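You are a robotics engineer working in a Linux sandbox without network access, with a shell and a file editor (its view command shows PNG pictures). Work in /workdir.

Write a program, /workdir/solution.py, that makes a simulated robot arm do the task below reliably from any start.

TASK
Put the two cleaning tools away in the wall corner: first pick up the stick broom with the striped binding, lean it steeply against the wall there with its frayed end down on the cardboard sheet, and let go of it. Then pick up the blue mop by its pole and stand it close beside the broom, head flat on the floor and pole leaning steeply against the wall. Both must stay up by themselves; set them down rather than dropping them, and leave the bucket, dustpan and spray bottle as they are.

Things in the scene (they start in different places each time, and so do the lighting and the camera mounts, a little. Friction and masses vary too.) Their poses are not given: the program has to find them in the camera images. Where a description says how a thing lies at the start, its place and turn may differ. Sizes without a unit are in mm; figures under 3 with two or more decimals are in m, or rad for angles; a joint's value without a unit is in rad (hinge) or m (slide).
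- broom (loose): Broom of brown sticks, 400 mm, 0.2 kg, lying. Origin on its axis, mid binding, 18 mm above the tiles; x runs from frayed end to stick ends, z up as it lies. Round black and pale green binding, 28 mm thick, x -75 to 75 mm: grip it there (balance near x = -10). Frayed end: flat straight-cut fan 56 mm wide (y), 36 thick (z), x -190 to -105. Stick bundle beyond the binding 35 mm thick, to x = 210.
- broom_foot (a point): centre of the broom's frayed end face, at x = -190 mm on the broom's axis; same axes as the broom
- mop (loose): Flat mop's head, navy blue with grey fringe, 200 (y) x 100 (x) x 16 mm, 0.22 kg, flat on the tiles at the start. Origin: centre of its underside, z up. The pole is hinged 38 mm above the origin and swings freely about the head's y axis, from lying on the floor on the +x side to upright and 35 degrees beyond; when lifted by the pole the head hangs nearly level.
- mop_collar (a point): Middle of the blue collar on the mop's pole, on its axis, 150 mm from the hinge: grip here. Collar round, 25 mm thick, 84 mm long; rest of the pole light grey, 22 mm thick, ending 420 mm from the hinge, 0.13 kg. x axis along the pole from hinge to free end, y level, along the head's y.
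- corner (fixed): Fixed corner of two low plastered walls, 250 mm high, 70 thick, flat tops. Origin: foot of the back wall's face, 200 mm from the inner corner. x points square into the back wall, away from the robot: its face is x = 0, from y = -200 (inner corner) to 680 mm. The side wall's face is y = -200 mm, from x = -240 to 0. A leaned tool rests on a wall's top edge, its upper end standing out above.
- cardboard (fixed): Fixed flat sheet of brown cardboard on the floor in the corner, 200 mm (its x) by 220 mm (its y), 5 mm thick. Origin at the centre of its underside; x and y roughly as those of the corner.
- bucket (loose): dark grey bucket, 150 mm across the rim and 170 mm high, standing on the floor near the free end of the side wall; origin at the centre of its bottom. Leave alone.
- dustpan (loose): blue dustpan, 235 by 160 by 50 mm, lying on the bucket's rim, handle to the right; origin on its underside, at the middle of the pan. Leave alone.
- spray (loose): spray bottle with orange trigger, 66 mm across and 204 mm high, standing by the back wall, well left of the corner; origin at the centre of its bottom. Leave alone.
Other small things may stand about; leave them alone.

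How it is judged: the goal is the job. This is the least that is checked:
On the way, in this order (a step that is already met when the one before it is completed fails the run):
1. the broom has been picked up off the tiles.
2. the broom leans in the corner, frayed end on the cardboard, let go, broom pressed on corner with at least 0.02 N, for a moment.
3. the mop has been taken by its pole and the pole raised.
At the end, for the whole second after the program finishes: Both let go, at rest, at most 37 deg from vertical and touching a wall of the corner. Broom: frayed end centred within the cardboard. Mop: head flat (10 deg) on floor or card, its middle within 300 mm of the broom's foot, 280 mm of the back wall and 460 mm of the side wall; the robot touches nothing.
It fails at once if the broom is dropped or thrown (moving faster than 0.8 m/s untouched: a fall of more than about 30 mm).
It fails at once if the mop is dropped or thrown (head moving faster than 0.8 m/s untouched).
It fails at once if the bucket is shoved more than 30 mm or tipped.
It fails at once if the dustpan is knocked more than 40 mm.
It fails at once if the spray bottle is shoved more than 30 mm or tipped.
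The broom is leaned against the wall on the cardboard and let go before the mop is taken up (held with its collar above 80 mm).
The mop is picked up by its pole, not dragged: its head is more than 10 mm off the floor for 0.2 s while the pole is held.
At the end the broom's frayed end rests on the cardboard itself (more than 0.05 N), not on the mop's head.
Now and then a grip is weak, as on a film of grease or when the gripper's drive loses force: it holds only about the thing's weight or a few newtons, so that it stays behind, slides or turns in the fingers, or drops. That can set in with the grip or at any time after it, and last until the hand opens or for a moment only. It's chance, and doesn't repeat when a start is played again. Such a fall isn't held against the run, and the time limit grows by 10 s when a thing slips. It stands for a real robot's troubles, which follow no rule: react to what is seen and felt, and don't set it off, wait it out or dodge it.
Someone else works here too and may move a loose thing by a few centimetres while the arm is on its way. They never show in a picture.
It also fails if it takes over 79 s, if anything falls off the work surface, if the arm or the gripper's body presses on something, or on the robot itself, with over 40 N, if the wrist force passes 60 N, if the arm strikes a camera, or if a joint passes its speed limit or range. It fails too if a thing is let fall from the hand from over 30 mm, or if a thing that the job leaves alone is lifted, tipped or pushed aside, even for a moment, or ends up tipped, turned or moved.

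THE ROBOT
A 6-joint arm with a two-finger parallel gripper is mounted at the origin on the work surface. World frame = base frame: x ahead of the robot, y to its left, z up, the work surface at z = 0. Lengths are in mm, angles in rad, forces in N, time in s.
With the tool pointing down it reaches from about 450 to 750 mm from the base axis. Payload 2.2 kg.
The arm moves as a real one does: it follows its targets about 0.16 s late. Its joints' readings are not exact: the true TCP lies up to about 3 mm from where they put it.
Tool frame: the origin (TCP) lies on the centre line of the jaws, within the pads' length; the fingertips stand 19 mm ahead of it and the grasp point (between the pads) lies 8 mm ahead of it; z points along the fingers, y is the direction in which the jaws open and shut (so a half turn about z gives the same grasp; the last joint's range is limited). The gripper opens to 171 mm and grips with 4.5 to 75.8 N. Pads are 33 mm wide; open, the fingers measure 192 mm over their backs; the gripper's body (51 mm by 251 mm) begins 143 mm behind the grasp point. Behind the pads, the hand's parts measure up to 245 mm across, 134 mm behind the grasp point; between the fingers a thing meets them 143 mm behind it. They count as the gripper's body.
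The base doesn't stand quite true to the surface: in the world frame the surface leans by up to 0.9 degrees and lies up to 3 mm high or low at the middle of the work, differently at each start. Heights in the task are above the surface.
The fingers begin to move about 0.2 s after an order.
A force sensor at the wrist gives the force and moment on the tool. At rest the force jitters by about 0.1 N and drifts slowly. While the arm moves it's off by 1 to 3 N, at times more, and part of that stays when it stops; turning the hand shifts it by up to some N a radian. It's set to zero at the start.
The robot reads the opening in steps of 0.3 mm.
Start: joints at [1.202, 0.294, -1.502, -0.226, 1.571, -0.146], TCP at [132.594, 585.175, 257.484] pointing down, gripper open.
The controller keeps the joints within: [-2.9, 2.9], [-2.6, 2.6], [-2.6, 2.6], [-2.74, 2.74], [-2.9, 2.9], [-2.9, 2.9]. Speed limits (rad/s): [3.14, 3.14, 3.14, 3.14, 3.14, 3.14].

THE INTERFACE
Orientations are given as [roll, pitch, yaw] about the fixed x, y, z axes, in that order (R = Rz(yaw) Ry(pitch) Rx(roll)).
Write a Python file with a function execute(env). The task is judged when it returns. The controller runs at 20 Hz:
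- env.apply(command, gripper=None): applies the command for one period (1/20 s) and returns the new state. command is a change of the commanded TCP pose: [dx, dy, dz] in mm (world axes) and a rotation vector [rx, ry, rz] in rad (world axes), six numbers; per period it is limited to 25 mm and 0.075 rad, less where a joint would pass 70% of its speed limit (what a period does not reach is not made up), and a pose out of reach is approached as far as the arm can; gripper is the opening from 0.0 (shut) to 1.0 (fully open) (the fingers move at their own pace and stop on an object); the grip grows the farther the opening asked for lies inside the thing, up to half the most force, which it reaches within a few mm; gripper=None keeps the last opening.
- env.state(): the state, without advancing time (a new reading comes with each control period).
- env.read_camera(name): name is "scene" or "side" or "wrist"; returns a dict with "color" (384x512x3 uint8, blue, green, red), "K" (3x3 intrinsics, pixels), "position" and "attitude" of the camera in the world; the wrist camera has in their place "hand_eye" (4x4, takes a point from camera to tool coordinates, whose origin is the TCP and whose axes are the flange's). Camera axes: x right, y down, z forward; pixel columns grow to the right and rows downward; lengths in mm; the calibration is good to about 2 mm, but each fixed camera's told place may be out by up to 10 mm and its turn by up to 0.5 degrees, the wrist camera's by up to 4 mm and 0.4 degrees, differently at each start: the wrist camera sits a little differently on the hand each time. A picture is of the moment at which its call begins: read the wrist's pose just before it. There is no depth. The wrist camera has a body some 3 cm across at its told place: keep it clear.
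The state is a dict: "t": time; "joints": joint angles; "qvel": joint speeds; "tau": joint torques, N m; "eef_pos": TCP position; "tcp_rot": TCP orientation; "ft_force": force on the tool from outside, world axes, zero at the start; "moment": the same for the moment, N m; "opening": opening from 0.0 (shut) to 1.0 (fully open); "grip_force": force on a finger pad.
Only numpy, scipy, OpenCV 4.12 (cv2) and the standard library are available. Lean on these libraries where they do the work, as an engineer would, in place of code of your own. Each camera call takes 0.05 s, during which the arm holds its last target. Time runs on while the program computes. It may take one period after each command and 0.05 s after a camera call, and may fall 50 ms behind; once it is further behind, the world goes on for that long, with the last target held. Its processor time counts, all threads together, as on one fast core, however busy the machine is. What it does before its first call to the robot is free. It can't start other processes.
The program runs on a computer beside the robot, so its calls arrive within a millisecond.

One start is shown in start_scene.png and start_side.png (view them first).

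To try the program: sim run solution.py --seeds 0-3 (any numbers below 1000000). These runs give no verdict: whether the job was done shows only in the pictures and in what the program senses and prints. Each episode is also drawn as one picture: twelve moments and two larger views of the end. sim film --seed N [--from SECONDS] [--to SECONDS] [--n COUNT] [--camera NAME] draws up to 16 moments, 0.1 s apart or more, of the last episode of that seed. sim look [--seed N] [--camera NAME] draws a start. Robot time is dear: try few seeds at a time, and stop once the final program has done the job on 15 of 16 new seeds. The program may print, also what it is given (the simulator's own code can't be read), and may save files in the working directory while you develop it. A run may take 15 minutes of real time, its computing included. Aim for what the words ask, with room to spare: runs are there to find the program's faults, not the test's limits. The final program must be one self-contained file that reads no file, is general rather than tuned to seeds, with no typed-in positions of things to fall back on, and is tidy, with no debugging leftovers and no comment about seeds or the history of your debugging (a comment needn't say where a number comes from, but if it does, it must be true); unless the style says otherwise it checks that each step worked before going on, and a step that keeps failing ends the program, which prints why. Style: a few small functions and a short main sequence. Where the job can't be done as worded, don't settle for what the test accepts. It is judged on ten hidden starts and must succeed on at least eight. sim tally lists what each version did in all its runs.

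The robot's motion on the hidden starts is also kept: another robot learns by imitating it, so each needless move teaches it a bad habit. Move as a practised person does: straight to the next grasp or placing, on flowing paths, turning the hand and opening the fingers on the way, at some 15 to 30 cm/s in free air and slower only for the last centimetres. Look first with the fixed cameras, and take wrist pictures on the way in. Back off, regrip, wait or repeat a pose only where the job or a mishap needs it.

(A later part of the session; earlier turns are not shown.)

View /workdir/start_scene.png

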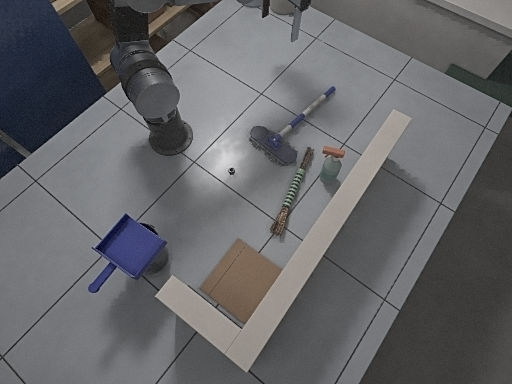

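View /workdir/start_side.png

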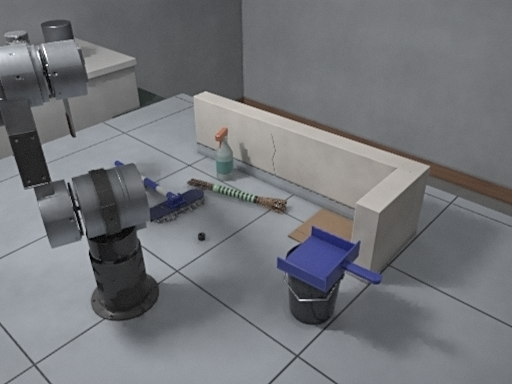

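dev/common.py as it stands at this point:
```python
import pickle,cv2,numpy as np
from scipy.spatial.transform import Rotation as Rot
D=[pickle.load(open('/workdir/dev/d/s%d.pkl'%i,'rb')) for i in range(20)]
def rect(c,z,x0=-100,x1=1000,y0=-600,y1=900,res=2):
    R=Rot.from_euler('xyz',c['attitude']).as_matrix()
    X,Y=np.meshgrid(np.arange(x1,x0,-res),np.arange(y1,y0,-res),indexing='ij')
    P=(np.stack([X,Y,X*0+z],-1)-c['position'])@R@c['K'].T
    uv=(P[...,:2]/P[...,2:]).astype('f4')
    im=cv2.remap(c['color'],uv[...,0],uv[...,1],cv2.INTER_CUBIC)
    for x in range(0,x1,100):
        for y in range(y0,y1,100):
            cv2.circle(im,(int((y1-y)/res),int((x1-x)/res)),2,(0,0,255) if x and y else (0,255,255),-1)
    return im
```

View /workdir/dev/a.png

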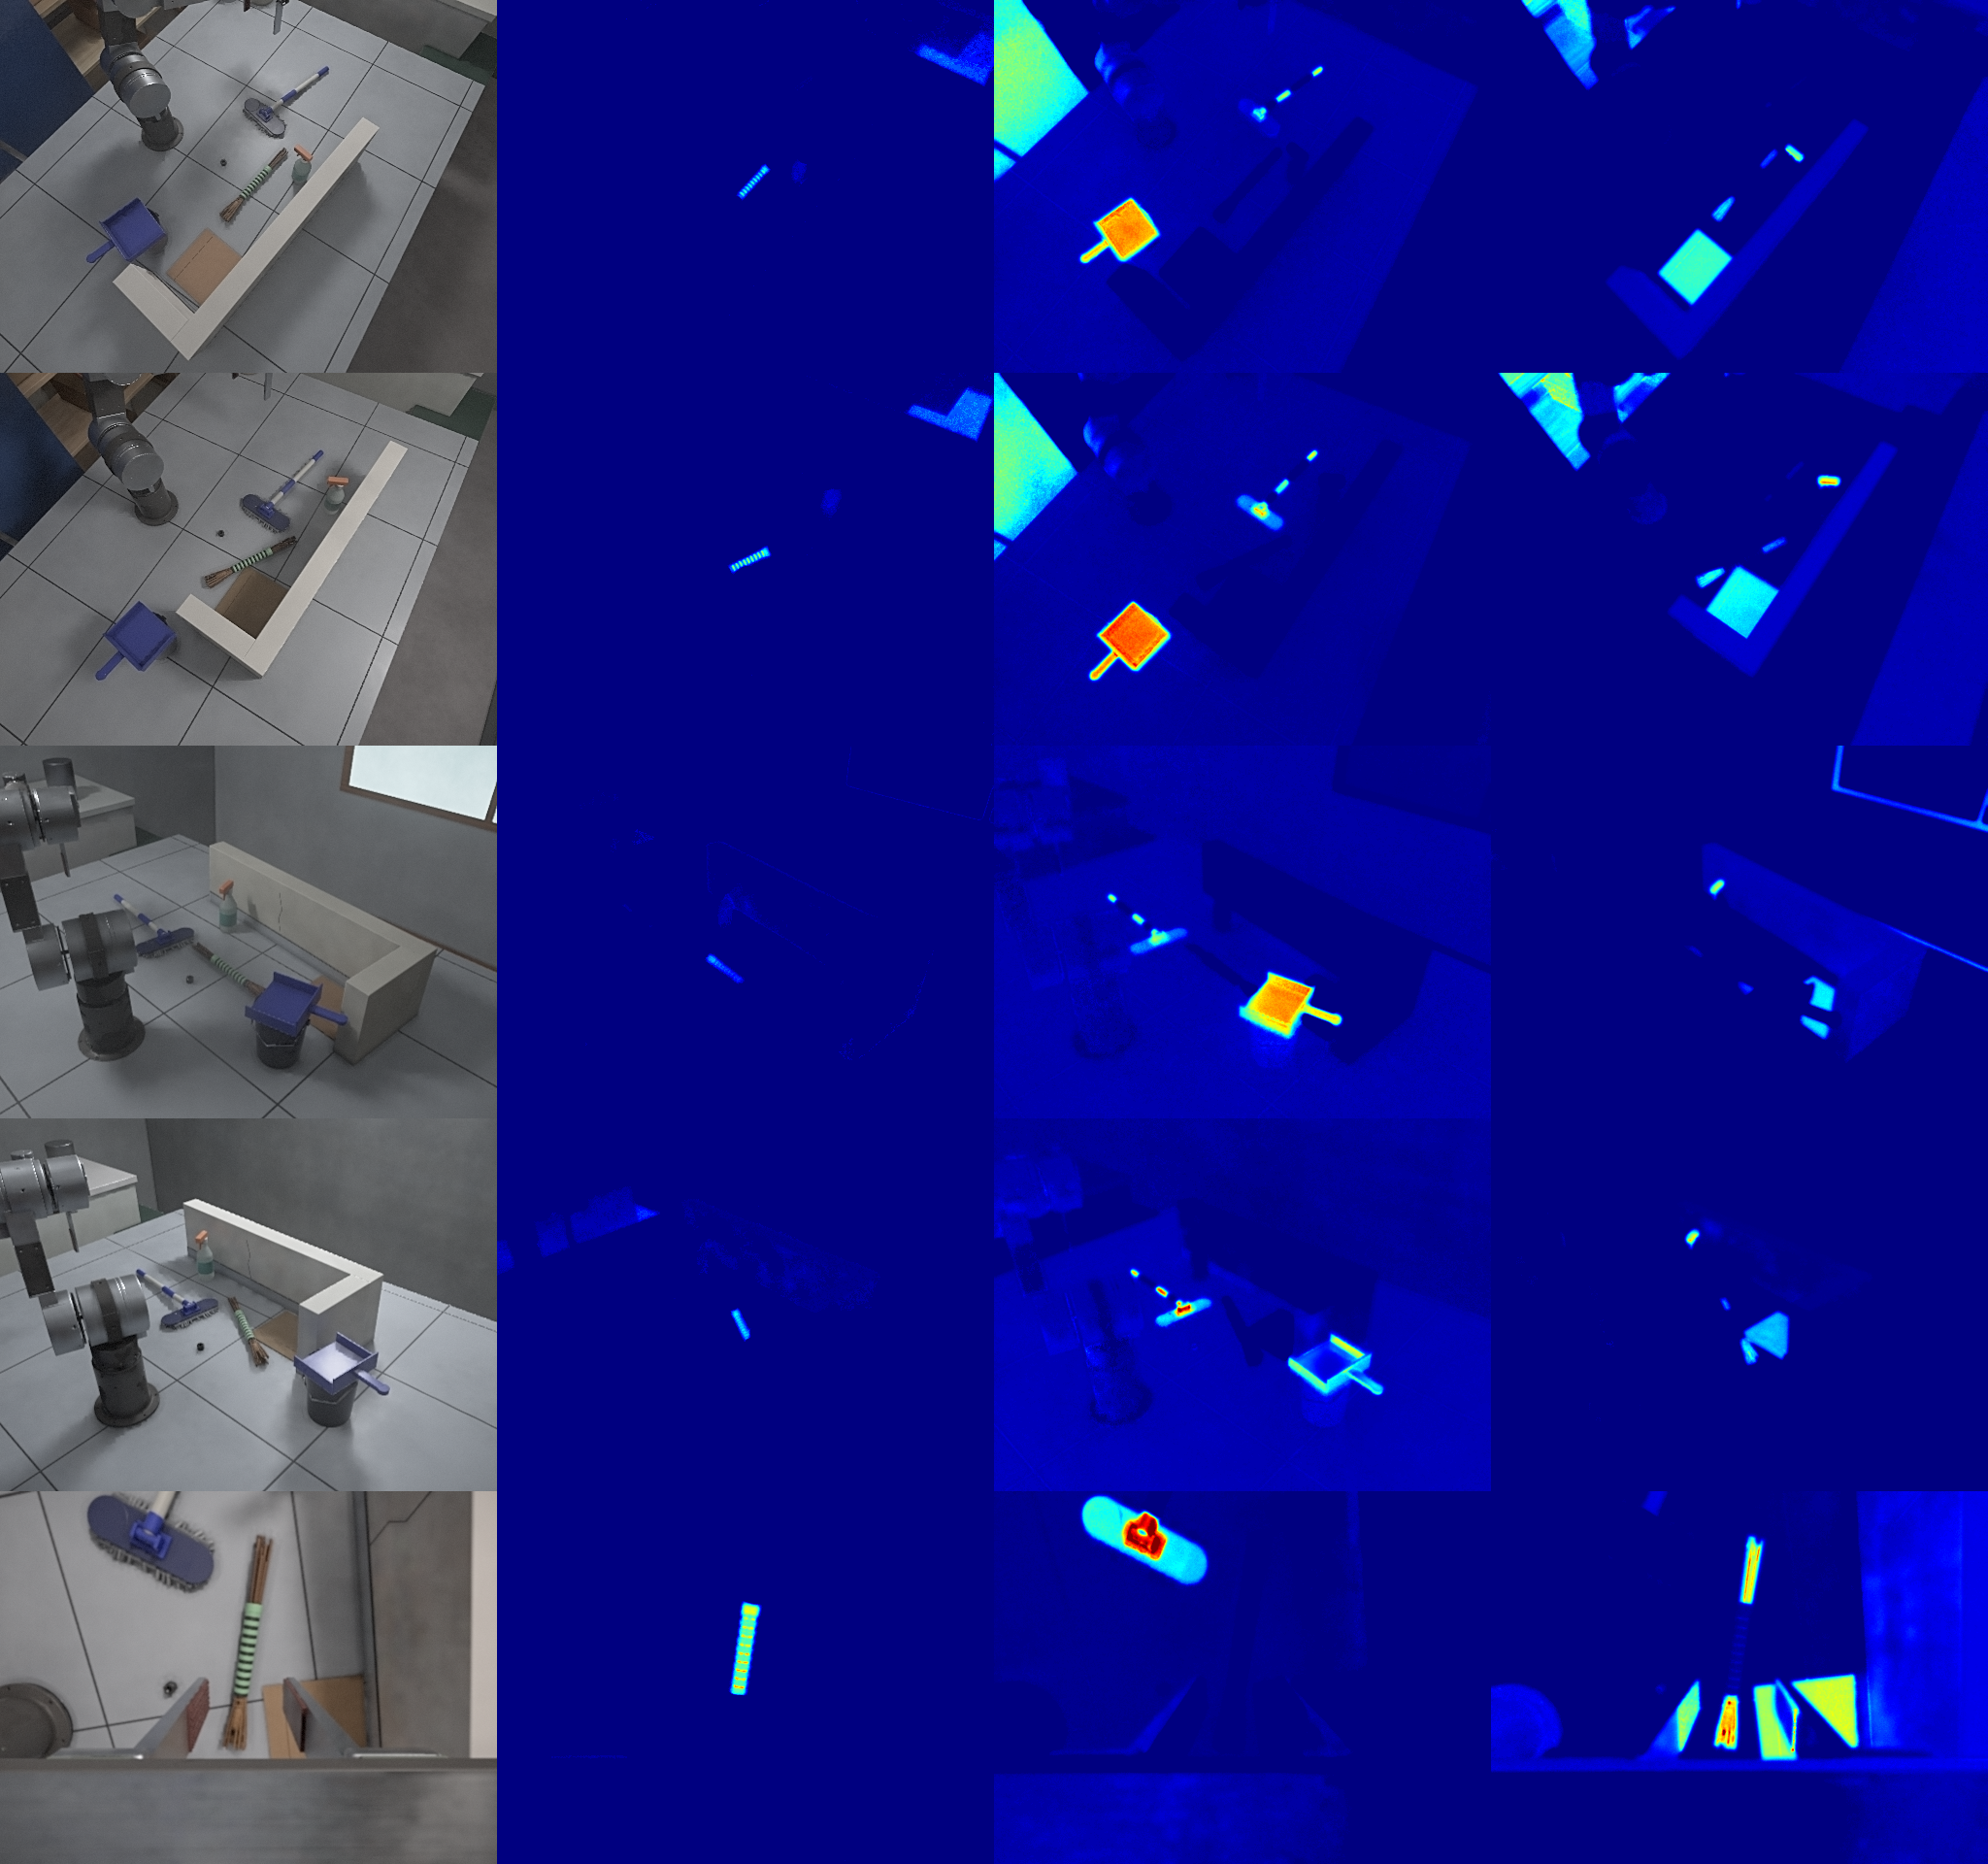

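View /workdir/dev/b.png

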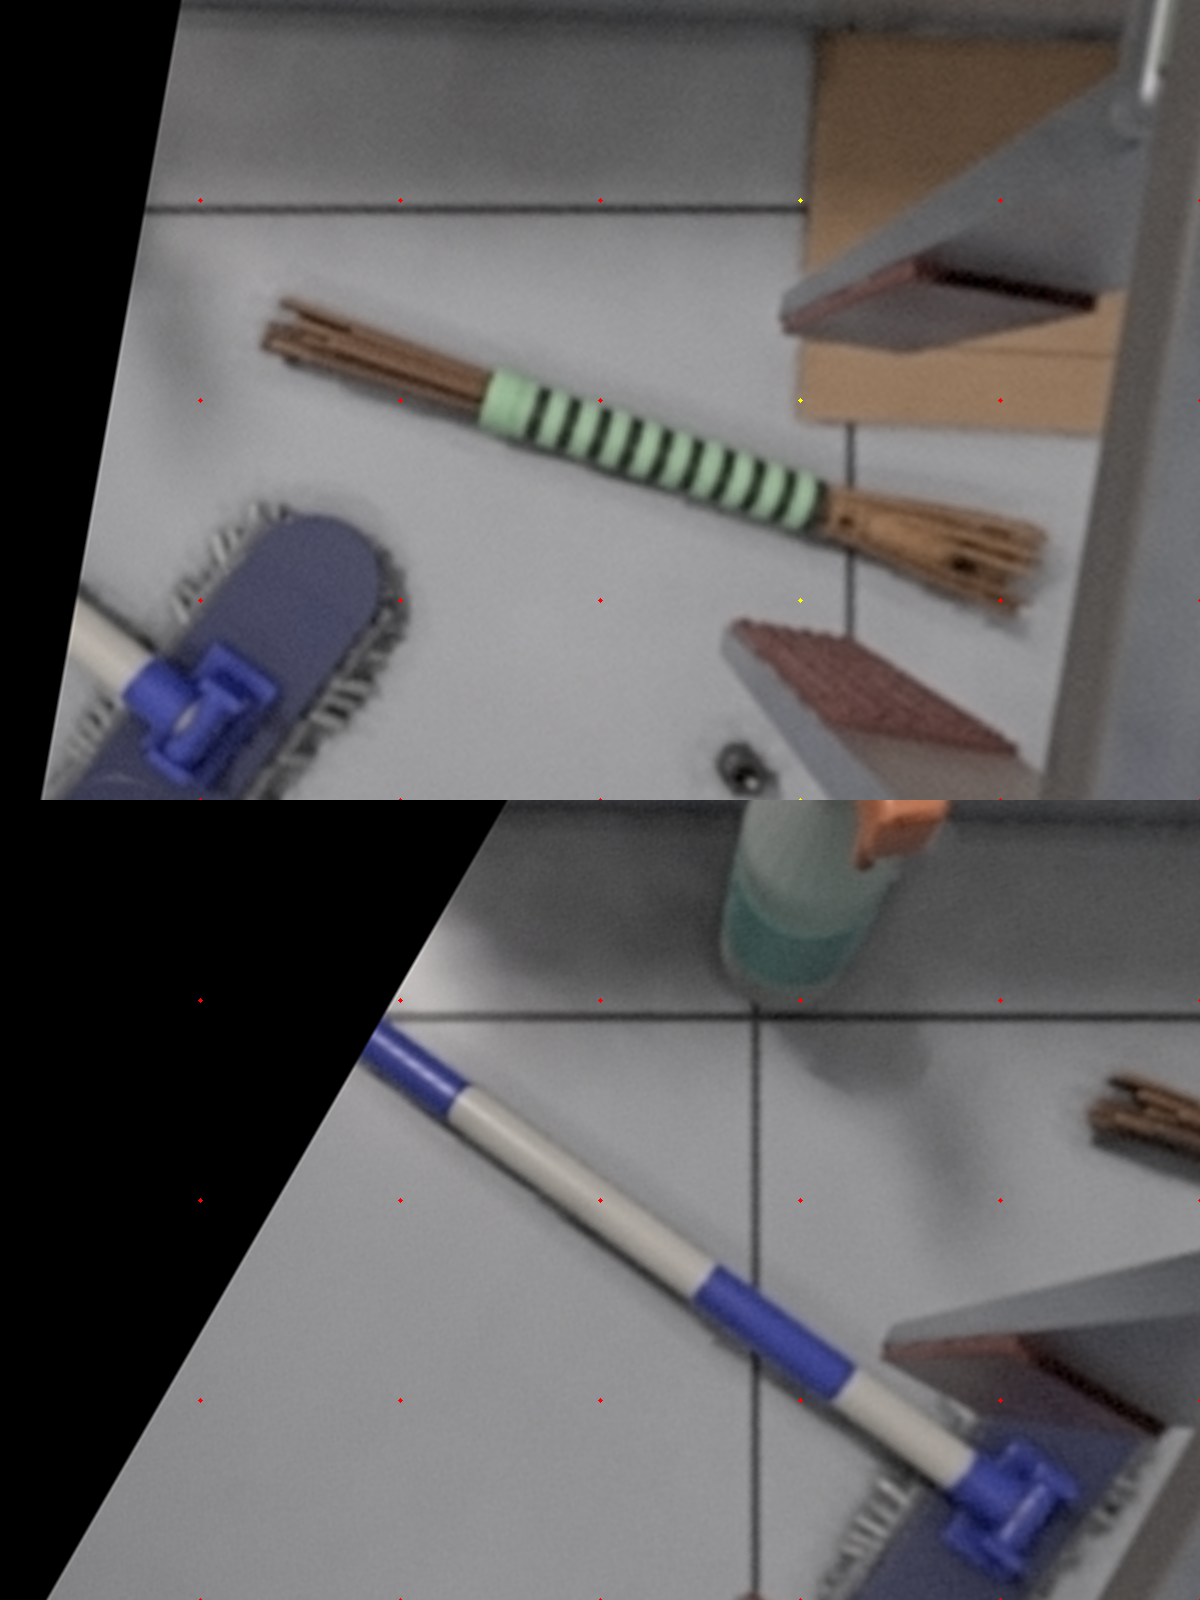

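```bash
cd /workdir/dev; cat > p1.py <<'E'
"""Lean the broom, then the mop, against the back wall of the corner.

Lengths are in mm, angles in rad. A pose is a 4x4 matrix. A tool's frame has its origin at
the middle of the binding or collar and its x axis pointing up the handle.
"""
from dataclasses import dataclass
from functools import cached_property

import cv2
import numpy as np
from scipy.interpolate import BSpline
from scipy.optimize import least_squares
from scipy.spatial.transform import Rotation

cv2.setNumThreads(1)

UP = np.array([0.0, 0.0, 1.0])
WALL_HEIGHT = 250.0
WALL_OUTLINE = np.array([(0, 680), (0, -200), (-240, -200), (-240, -270), (70, -270), (70, 680)], float)
CARD_SIZE = np.array([200.0, 220.0])
WORK_AREA = np.array([(0.0, -750.0), (1000.0, 900.0)])


@dataclass(frozen=True)
class Tool:
    name: str
    colour: str         # colour of the marks by which it is found
    marks: tuple        # stretches of the axis in that colour
    others: tuple       # stretches of the axis in other colours
    thickness: float    # where it is gripped
    foot: float         # place on the axis of the frayed end or the hinge
    top: float          # place on the axis of the free end
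    foot_height: float  # of that foot above what it stands on
    lying_pitch: float  # rise of the axis when the tool lies on the floor


BROOM = Tool("broom", "green", ((-76, 95),), ((-185, -95), (112, 205)), 28, -190, 210, 18, 0.0)
MOP = Tool("mop", "blue", ((-42, 42), (197, 270)), ((-100, -58), (58, 182)), 25, -150, 270, 38, -0.064)


class Failure(Exception):
    """A step that could not be done."""


# ---------------------------------------------------------------- geometry

def pose(position, yaw=0.0, roll=0.0, pitch=0.0):
    """Pose(s) turned by yaw about z, then roll about the new x, then pitch about the new y."""
    angles = np.stack(np.broadcast_arrays(yaw, roll, pitch), -1).astype(float)
    shape = np.broadcast_shapes(np.shape(position)[:-1], angles.shape[:-1])
    T = np.tile(np.eye(4), shape + (1, 1))
    T[..., :3, :3] = Rotation.from_euler("ZXY", angles.reshape(-1, 3)).as_matrix().reshape(angles.shape + (3,))
    T[..., :3, 3] = position
    return T


def rpy_pose(position, rpy):
    T = pose(position)
    T[:3, :3] = Rotation.from_euler("xyz", rpy).as_matrix()
    return T


def transform(T, points):
    return np.asarray(points, float) @ np.swapaxes(T[..., :3, :3], -1, -2) + T[..., None, :3, 3]


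def along(stations):
    """Points on a frame's x axis."""
    return np.outer(stations, (1.0, 0.0, 0.0))


def grid(*axes):
    return np.stack(np.meshgrid(*axes, indexing="ij"), -1).reshape(-1, len(axes)).astype(float)


# ---------------------------------------------------------------- vision

class View:
    """One picture, with the pose of its camera and its colour maps."""

    def __init__(self, shot, hand=None):
        self.image, self.K = shot["color"], shot["K"]
        self.T = hand @ shot["hand_eye"] if "hand_eye" in shot else rpy_pose(shot["position"], shot["attitude"])
        self.eye = self.T[:3, 3]

    @cached_property
    def maps(self):
        b, g, r = cv2.split(cv2.GaussianBlur(self.image, (0, 0), 0.7).astype(np.float32))
        total = b + g + r + 30
        return {"green": (g - np.maximum(r, b)) / total / 0.02, "blue": (b - np.maximum(r, g)) / total / 0.09,
                "brown": (r - b) / total / 0.06, "orange": (r - g) / total / 0.1, "light": np.log(total)}

    def project(self, points):
        q = (points - self.eye) @ self.T[:3, :3] @ self.K.T
        return q[..., :2] / np.maximum(q[..., 2:], 1e-3)

    def sample(self, name, points):
        """A colour map at world points (rows x columns x 3); a colour counts as present above 1."""
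        uv = np.clip(self.project(points), -9, 9999).astype(np.float32)
        return cv2.remap(self.maps[name], uv, None, cv2.INTER_LINEAR)

    def rays(self, uv):
        d = np.c_[uv, np.ones(len(uv))] @ np.linalg.inv(self.K).T @ self.T[:3, :3].T
        return d / np.linalg.norm(d, axis=1, keepdims=True)

    def pixels(self, name):
        return np.argwhere(self.maps[name] > 1)[:, ::-1]

    def on_plane(self, uv, height):
        d = self.rays(uv)
        return self.eye + d * (height - self.eye[2]) / np.minimum(d[:, 2:], -1e-6)

    def blobs(self, name, height):
        """Patches of a colour within the work area, laid on a level plane; the largest first."""
        count, labels, stats, centres = cv2.connectedComponentsWithStats(np.uint8(self.maps[name] > 1))
        inside = in_work_area(self.on_plane(centres, height))
        area = stats[:, cv2.CC_STAT_AREA]
        keep = [i for i in np.argsort(-area) if i and inside[i] and area[i] >= 12]
        return [self.on_plane(np.argwhere(labels == i)[:, ::-1], height) for i in keep]


def in_work_area(points):
    return np.all((points[:, :2] > WORK_AREA[0]) & (points[:, :2] < WORK_AREA[1]), axis=1)


def find_corner(view):
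    """Match the L of the walls' top, which is warmer in colour than the tiles."""
    cell = 8.0
    xs, ys = (np.arange(low, high, cell) for low, high in (WORK_AREA + [[-200], [200]]).T)
    warm = view.sample("brown", grid(xs, ys, [WALL_HEIGHT]).reshape(len(xs), len(ys), 3))
    warm = np.clip(warm - cv2.medianBlur(np.uint8(np.clip(warm * 60 + 128, 0, 255)), 31) / 60 + 128 / 60, 0, 0.5)
    low, size, best = np.array([-480.0, -400.0]), (120, 145), (0.0, None)
    for yaw in np.arange(-0.45, 0.45, 0.03):
        outline = (transform(pose((0, 0, 0), yaw), np.c_[WALL_OUTLINE, np.zeros(6)])[:, :2] - low) / cell
        shape = cv2.fillPoly(np.zeros(size, np.float32), [np.int32(outline[:, ::-1].round())], 1.0)
        match = cv2.matchTemplate(np.float32(warm), shape - cv2.blur(shape, (17, 17)), cv2.TM_CCORR)
        _, score, _, (j, i) = cv2.minMaxLoc(match)
        if score > best[0]:
            best = score, pose((xs[i] - low[0], ys[j] - low[1], 0), yaw)
    if best[1] is None:
        raise Failure("the corner was not found")
    return fit_corner(fit_corner(best[1], view, 20), view, 8)


def fit_corner(corner, view, reach):
    """Fit the outline of the walls' top to the strongest edges within reach of it."""
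    points, normals = [], []
    for a, b in zip(WALL_OUTLINE, np.roll(WALL_OUTLINE, -1, 0)):
        length = np.linalg.norm(b - a)
        for s in np.arange(15, length - 10, 10):
            points.append((*(a + (b - a) * s / length), WALL_HEIGHT))
            normals.append(((b - a)[1] / length, (a - b)[0] / length, 0))
    points, normals, steps = np.array(points), np.array(normals), np.arange(-reach, reach + 0.1, 0.5)
    probes = transform(corner, points[:, None] + steps[:, None] * normals[:, None])
    edge = sum(np.abs(np.gradient(cv2.GaussianBlur(view.sample(name, probes), (9, 3), 0), axis=1)) * weight
               for name, weight in (("light", 1.0), ("brown", 0.1)))
    found = points + steps[edge.argmax(1), None] * normals

    def misfit(x):
        return np.sum((transform(pose((*x[:2], 0), x[2] / 500), points) - found) * normals, 1)

    x = least_squares(misfit, np.zeros(3), loss="cauchy", f_scale=2.0).x
    return corner @ pose((*x[:2], 0), x[2] / 500)


def find_card(view, corner):
    """Centre of the cardboard in the corner's frame, from the two edges that no wall hides."""
    xs, ys = np.arange(-330, 0, 2.0), np.arange(-200, 150, 2.0)
    brown = view.sample("brown", transform(corner, grid(xs, ys, [5])).reshape(len(xs), len(ys), 3)) > 1
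    sheet = cv2.morphologyEx(np.uint8(brown), cv2.MORPH_OPEN, np.ones((45, 45), np.uint8))
    if not sheet.any():
        raise Failure("the cardboard was not found")
    return np.array([xs[sheet.any(1)].min(), ys[sheet.any(0)].max()]) + CARD_SIZE * (0.5, -0.5)


def find_bystanders(view):
    """Upright cylinders (x, y, radius, height) around the spray bottle and the dustpan on its bucket."""
    triggers, pans = view.blobs("orange", 190), view.blobs("blue", 195)
    if not triggers or not pans:
        raise Failure("the spray bottle or the dustpan was not found")
    centre, radius = cv2.minEnclosingCircle(np.float32(pans[0][:, :2]))
    return [(*triggers[0].mean(0)[:2], 46, 206), (*centre, radius, 225)]


def tool_evidence(tool, poses, view):
    """How well each pose explains a picture: 1 if all of the tool shows as it should, 0 if none."""
    def share(colour, stretches, side=0.0):
        points = along(np.concatenate([np.linspace(a + 5, b - 5, 8) for a, b in stretches])) + (0, side, 0)
        return np.clip(view.sample(colour, transform(poses, points)), 0, 1.2).mean(1) / 1.2

    score = share(tool.colour, tool.marks) - share(tool.colour, tool.others)
    if tool is BROOM:
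        fan = share("brown", [(-185, -140)], 20) + share("brown", [(-185, -140)], -20)
        return 0.7 * score + 0.2 * share("brown", tool.others) * score + 0.05 * fan * score
    return 0.7 * score + 0.3 * share("blue", [(-160, -120)]) * score


def search_tool(tool, views, pitches):
    """Try poses with the foot on the floor and the marks under the coloured pixels; return the best."""
    poses = []
    for pitch in pitches:
        height = tool.foot_height - tool.foot * np.sin(pitch)
        for view in views:
            spots = view.on_plane(view.pixels(tool.colour), height)
            spots = np.unique((spots[in_work_area(spots)] / 12).round(), axis=0) * 12
            spots[:, 2] = height
            poses.append(pose(spots[:, None], np.arange(0, 2 * np.pi, 0.07), 0, -pitch).reshape(-1, 4, 4))
    poses = np.concatenate(poses)
    scores = np.concatenate([sum(tool_evidence(tool, part, view) for view in views) for part in np.array_split(poses,len(poses)//30000+1)])
    return poses[scores.argmax()], scores.max()
E
cat > t1.py <<'E'
from common import *
from p1 import *
import time
np.set_printoptions(precision=0,suppress=True,linewidth=200)
out=[]
yw=lambda T:np.degrees(np.arctan2(T[1,0],T[0,0])).round(1)
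for i,d in enumerate(D):
    t=time.process_time();v=View(d['scene']);c=find_corner(v);t1=time.process_time()
    c2=fit_corner(fit_corner(c,View(d['side']),25),View(d['side']),8)
    card=find_card(v,c);by=find_bystanders(v);t2=time.process_time()
    b,sb=search_tool(BROOM,[v],[0]);m,sm=search_tool(MOP,[v],[-.064]);t3=time.process_time()
    ci=np.linalg.inv(c)
    print(i,c[:2,3],yw(c),'side',(ci@c2)[:2,3],yw(ci@c2),'card',card,'spray',transform(ci,[(*by[0][:2],0)])[0,:2],'pan',np.array(by[1][:3]),'B',b[:2,3],(ci@b)[:2,3],yw(ci@b),round(sb,2),'M',m[:2,3],(ci@m)[:2,3],yw(ci@m),round(sm,2),'%.2f %.2f'%(t1-t,t3-t2))
    im=cv2.resize(v.image,None,fx=2,fy=2,interpolation=cv2.INTER_CUBIC)
    def pl(P,col,cl=True): cv2.polylines(im,[np.int32((v.project(P)*2+.5)*8)],cl,col,1,cv2.LINE_AA,3)
    pl(transform(c,np.c_[WALL_OUTLINE,np.full(6,250)]),(0,0,255))
    pl(transform(c,[(*(card+CARD_SIZE*s/2),5) for s in np.array([(1,1),(1,-1),(-1,-1),(-1,1)])]),(0,255,255))
    pl(transform(b,[(210,0,0),(-190,28,0),(-190,-28,0)]),(0,255,0));pl(transform(m,[(270,0,0),(-150,0,0),(-150,100,0),(-150,-100,0)]),(0,255,0),False)
    a=np.linspace(0,6.28,30)
    for x,y,r,h in by:
        for z in(0,h): pl(np.c_[x+r*np.cos(a),y+r*np.sin(a),a*0+z],(255,255,0))
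    out.append(im[80:,140:900])
cv2.imwrite('a.png',np.vstack([np.hstack(out[3*r:3*r+3]) for r in range(3)]))
E
python3 t1.py
```

View /workdir/dev/a.png

```text
Traceback (most recent call last):
  File "/workdir/dev/t1.py", line 10, in <module>
    card=find_card(v,c);by=find_bystanders(v);t2=time.process_time()
                           ~~~~~~~~~~~~~~~^^^
  File "/workdir/dev/p1.py", line 180, in find_bystanders
    raise Failure("the spray bottle or the dustpan was not found")
p1.Failure: the spray bottle or the dustpan was not found
```

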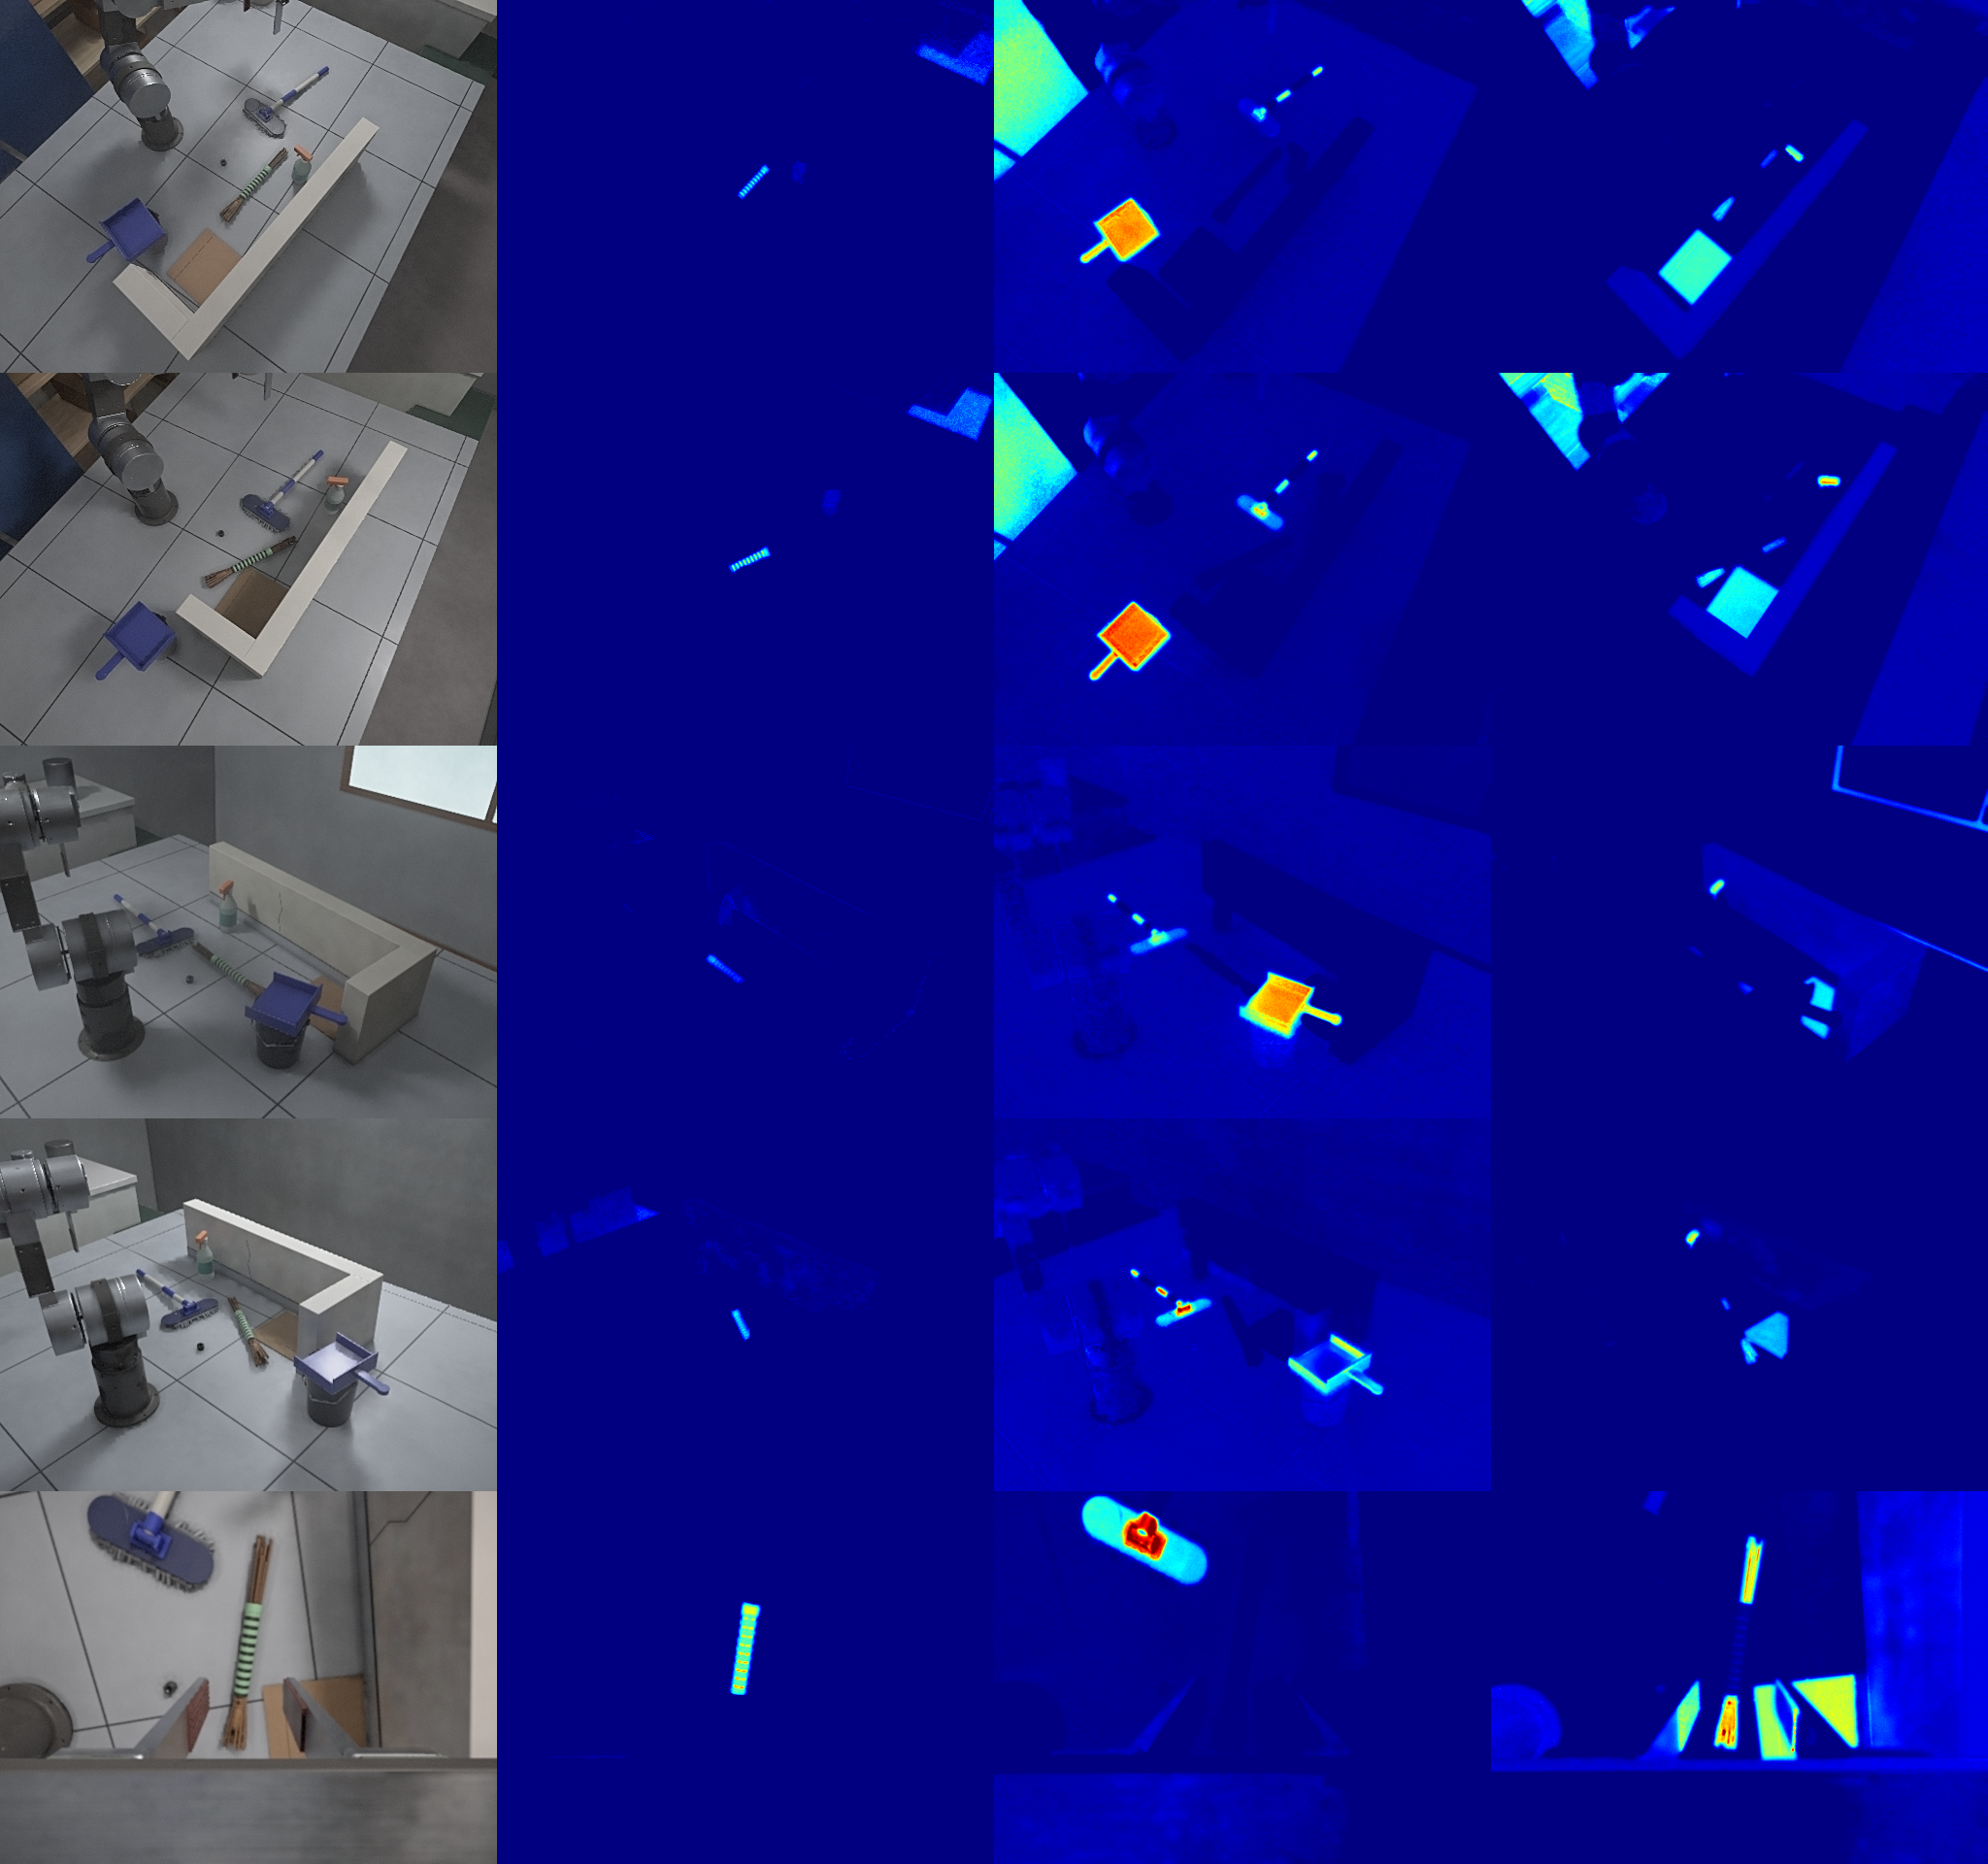

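```bash
cd /workdir/dev; cat > t0.py <<'E'
from common import *
from p1 import *
for i,d in enumerate(D):
    v=View(d['scene']);m=v.maps
    uv=np.argwhere(m['orange']>-9)[:,::-1]; ins=in_work_area(v.on_plane(uv,190)).reshape(384,512)
    o=np.sort(m['orange'][ins])[::-1]; g=np.sort(m['green'][ins])[::-1]
    print(i,o[[0,20,50,100,200,400,1000]].round(2),g[[0,50,100,200,300,500,1000]].round(2), np.median(v.image,(0,1)))
E
python3 t0.py
```

```text
0 [0.99 0.9  0.81 0.68 0.64 0.63 0.62] [2.34 1.71 1.42 1.23 1.05 1.   0.31] [104. 102. 101.]
1 [1.57 1.4  1.2  1.01 0.72 0.71 0.69] [3.35 2.28 1.85 1.4  1.18 1.1  0.82] [105. 102. 104.]
2 [1.41 1.25 1.04 0.86 0.65 0.6  0.59] [3.28 2.38 1.95 1.44 1.16 0.98 0.54] [104. 101. 102.]
3 [1.8  1.54 1.19 0.99 0.68 0.6  0.58] [3.45 2.42 1.96 1.46 1.35 1.32 1.06] [105. 104. 103.]
4 [1.49 1.36 1.28 1.08 0.61 0.57 0.56] [2.87 2.21 1.77 1.44 1.38 1.18 1.08] [103. 102. 104.]
5 [1.51 1.35 1.11 0.93 0.64 0.59 0.57] [3.61 2.41 1.94 1.48 1.28 1.21 0.93] [100. 100.  99.]
6 [1.19 1.1  1.05 0.88 0.57 0.55 0.53] [3.   2.13 1.76 1.4  1.33 1.13 0.82] [112. 111. 111.]
7 [1.33 1.2  1.08 0.92 0.6  0.51 0.48] [2.99 2.26 1.83 1.36 1.21 1.04 0.71] [110. 107. 107.]
8 [1.18 1.11 1.03 0.91 0.65 0.62 0.61] [2.82 2.17 1.84 1.4  1.24 1.11 0.87] [109. 108. 110.]
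9 [1.49 1.34 1.14 0.93 0.68 0.64 0.62] [3.5  2.18 1.81 1.36 1.3  1.24 0.87] [106. 104. 105.]
10 [1.26 1.16 1.08 0.94 0.63 0.61 0.6 ] [2.08 1.58 1.36 1.23 1.09 1.01 0.46] [112. 109. 110.]
11 [1.6  1.48 1.36 1.13 0.76 0.72 0.7 ] [3.28 2.23 1.82 1.34 1.29 1.15 0.86] [105. 104. 106.]
12 [1.27 1.19 1.11 0.96 0.71 0.66 0.63] [3.39 2.27 1.8  1.43 1.32 1.25 0.92] [113. 111. 110.]
13 [1.36 1.2  0.93 0.72 0.67 0.66 0.64] [3.32 2.1  1.75 1.32 1.13 1.01 0.69] [108. 104. 106.]
14 [1.18 1.14 1.07 0.83 0.53 0.51 0.47] [2.63 2.02 1.7  1.29 1.09 0.96 0.61] [109. 108. 107.]
15 [1.43 1.34 1.28 1.1  0.71 0.63 0.6 ] [3.4  2.17 1.79 1.32 1.23 0.94 0.54] [112. 109. 108.]
16 [1.44 1.38 1.31 1.1  0.72 0.63 0.6 ] [3.72 2.37 1.9  1.61 1.43 1.26 0.85] [114. 113. 112.]
17 [1.24 1.08 0.92 0.8  0.59 0.55 0.53] [3.62 2.25 1.88 1.41 1.32 1.22 0.68] [106. 103. 105.]
18 [1.19 1.14 1.1  0.92 0.58 0.56 0.55] [2.84 2.06 1.77 1.38 1.1  0.98 0.72] [110. 110. 109.]
19 [1.45 1.39 1.34 1.09 0.7  0.59 0.56] [3.51 2.3  1.85 1.33 1.23 0.97 0.61] [116. 113. 112.]
```

```bash
cd /workdir/dev; python3 - <<'E'
s=open('p1.py').read()
a=s.index('def find_bystanders');b=s.index('def tool_evidence')
s=s[:a]+'''def find_spray(view, corner):
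    """Upright cylinder (x, y, radius, height) around the spray bottle, found by its trigger."""
    strip = transform(corner, grid(np.arange(-220, 0, 3), np.arange(150, 700, 3), [190])).reshape(74, -1, 3)
    orange = view.sample("orange", strip)
    if orange.max() < 1:
        raise Failure("the spray bottle was not found")
    labels = cv2.connectedComponents(np.uint8(orange > 0.6 * orange.max()))[1]
    return (*strip[labels == labels.flat[orange.argmax()]].mean(0)[:2], 46, 206)


def find_dustpan(view):
    """Upright cylinder around the dustpan and its bucket: the largest blue patch."""
    patches = view.blobs("blue", 195)
    if not patches:
        raise Failure("the dustpan was not found")
    centre, radius = cv2.minEnclosingCircle(np.float32(patches[0][:, :2]))
    return (*centre, radius, 225)


'''+s[b:]
s=s.replace('"orange": (r - g) / total / 0.1','"orange": (r - g) / total / 0.06')
open('p1.py','w').write(s)
E
sed -i 's/by=find_bystanders(v)/by=[find_spray(v,c),find_dustpan(v)]/' t1.py; python3 t1.py
```

View /workdir/dev/a.png

```text
0 [ 620. -309.] -6.9 side [-12.  -8.] -0.5 card [-112.  -60.] spray [-87. 464.] pan [ 254. -430.  129.] B [468.  24.] [-191.  312.] 91.1 0.92 M [360. 480.] [-353.  752.] 83.1 0.93 0.10 0.15
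1 [667.  26.] -0.5 side [-22.   4.] 0.1 card [-112. -250.] spray [-87. 268.] pan [ 269. -501.  130.] B [480.  24.] [-187.   -4.] 64.6 0.97 M [432. 504.] [-239.  476.] 88.7 0.93 0.08 0.11
2 [ 638. -257.] -0.1 side [22. -7.] -0.8 card [-108.  -70.] spray [-96. 436.] pan [ 310. -392.  127.] B [444. -60.] [-194.  197.] 68.3 0.95 M [492. 492.] [-147.  749.] 60.3 0.97 0.07 0.12
3 [697. 108.] -1.2 side [-0.  0.] -0.2 card [-100. -232.] spray [-87. 289.] pan [ 299. -467.  129.] B [492.  48.] [-204.  -65.] 73.4 0.97 M [444. 408.] [-260.  294.] 57.4 0.92 0.07 0.12
4 [ 715. -159.] -5.9 side [-6. -5.] -0.0 card [-114.  -72.] spray [-87. 466.] pan [ 331. -460.  129.] B [528.  24.] [-205.  163.] 58.0 0.95 M [492. 336.] [-272.  469.] 58.0 0.93 0.07 0.11
5 [725.  38.] 0.8 side [10.  0.] -1.6 card [-108. -248.] spray [-94. 283.] pan [ 329. -468.  129.] B [504. -60.] [-223.  -95.] 63.4 0.97 M [336. 420.] [-384.  387.] 83.5 0.91 0.07 0.12
6 [ 722. -245.] 0.3 side [11.  4.] -0.6 card [-110.  -72.] spray [-84. 440.] pan [ 326. -465.  128.] B [516. -12.] [-204.  234.] 83.9 0.92 M [516. 468.] [-201.  714.] 63.8 0.9 0.07 0.11
7 [691.  82.] -4.8 side [ 6. -5.] -0.3 card [-112. -244.] spray [-85. 282.] pan [ 340. -487.  129.] B [468. -12.] [-214. -113.] 65.0 0.92 M [444. 372.] [-270.  268.] 85.0 0.91 0.07 0.11
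Traceback (most recent call last):
  File "/workdir/dev/t1.py", line 10, in <module>
    card=find_card(v,c);by=[find_spray(v,c),find_dustpan(v)];t2=time.process_time()
  File "/workdir/dev/p1.py", line 172, in find_card
    raise Failure("the cardboard was not found")
p1.Failure: the cardboard was not found
```

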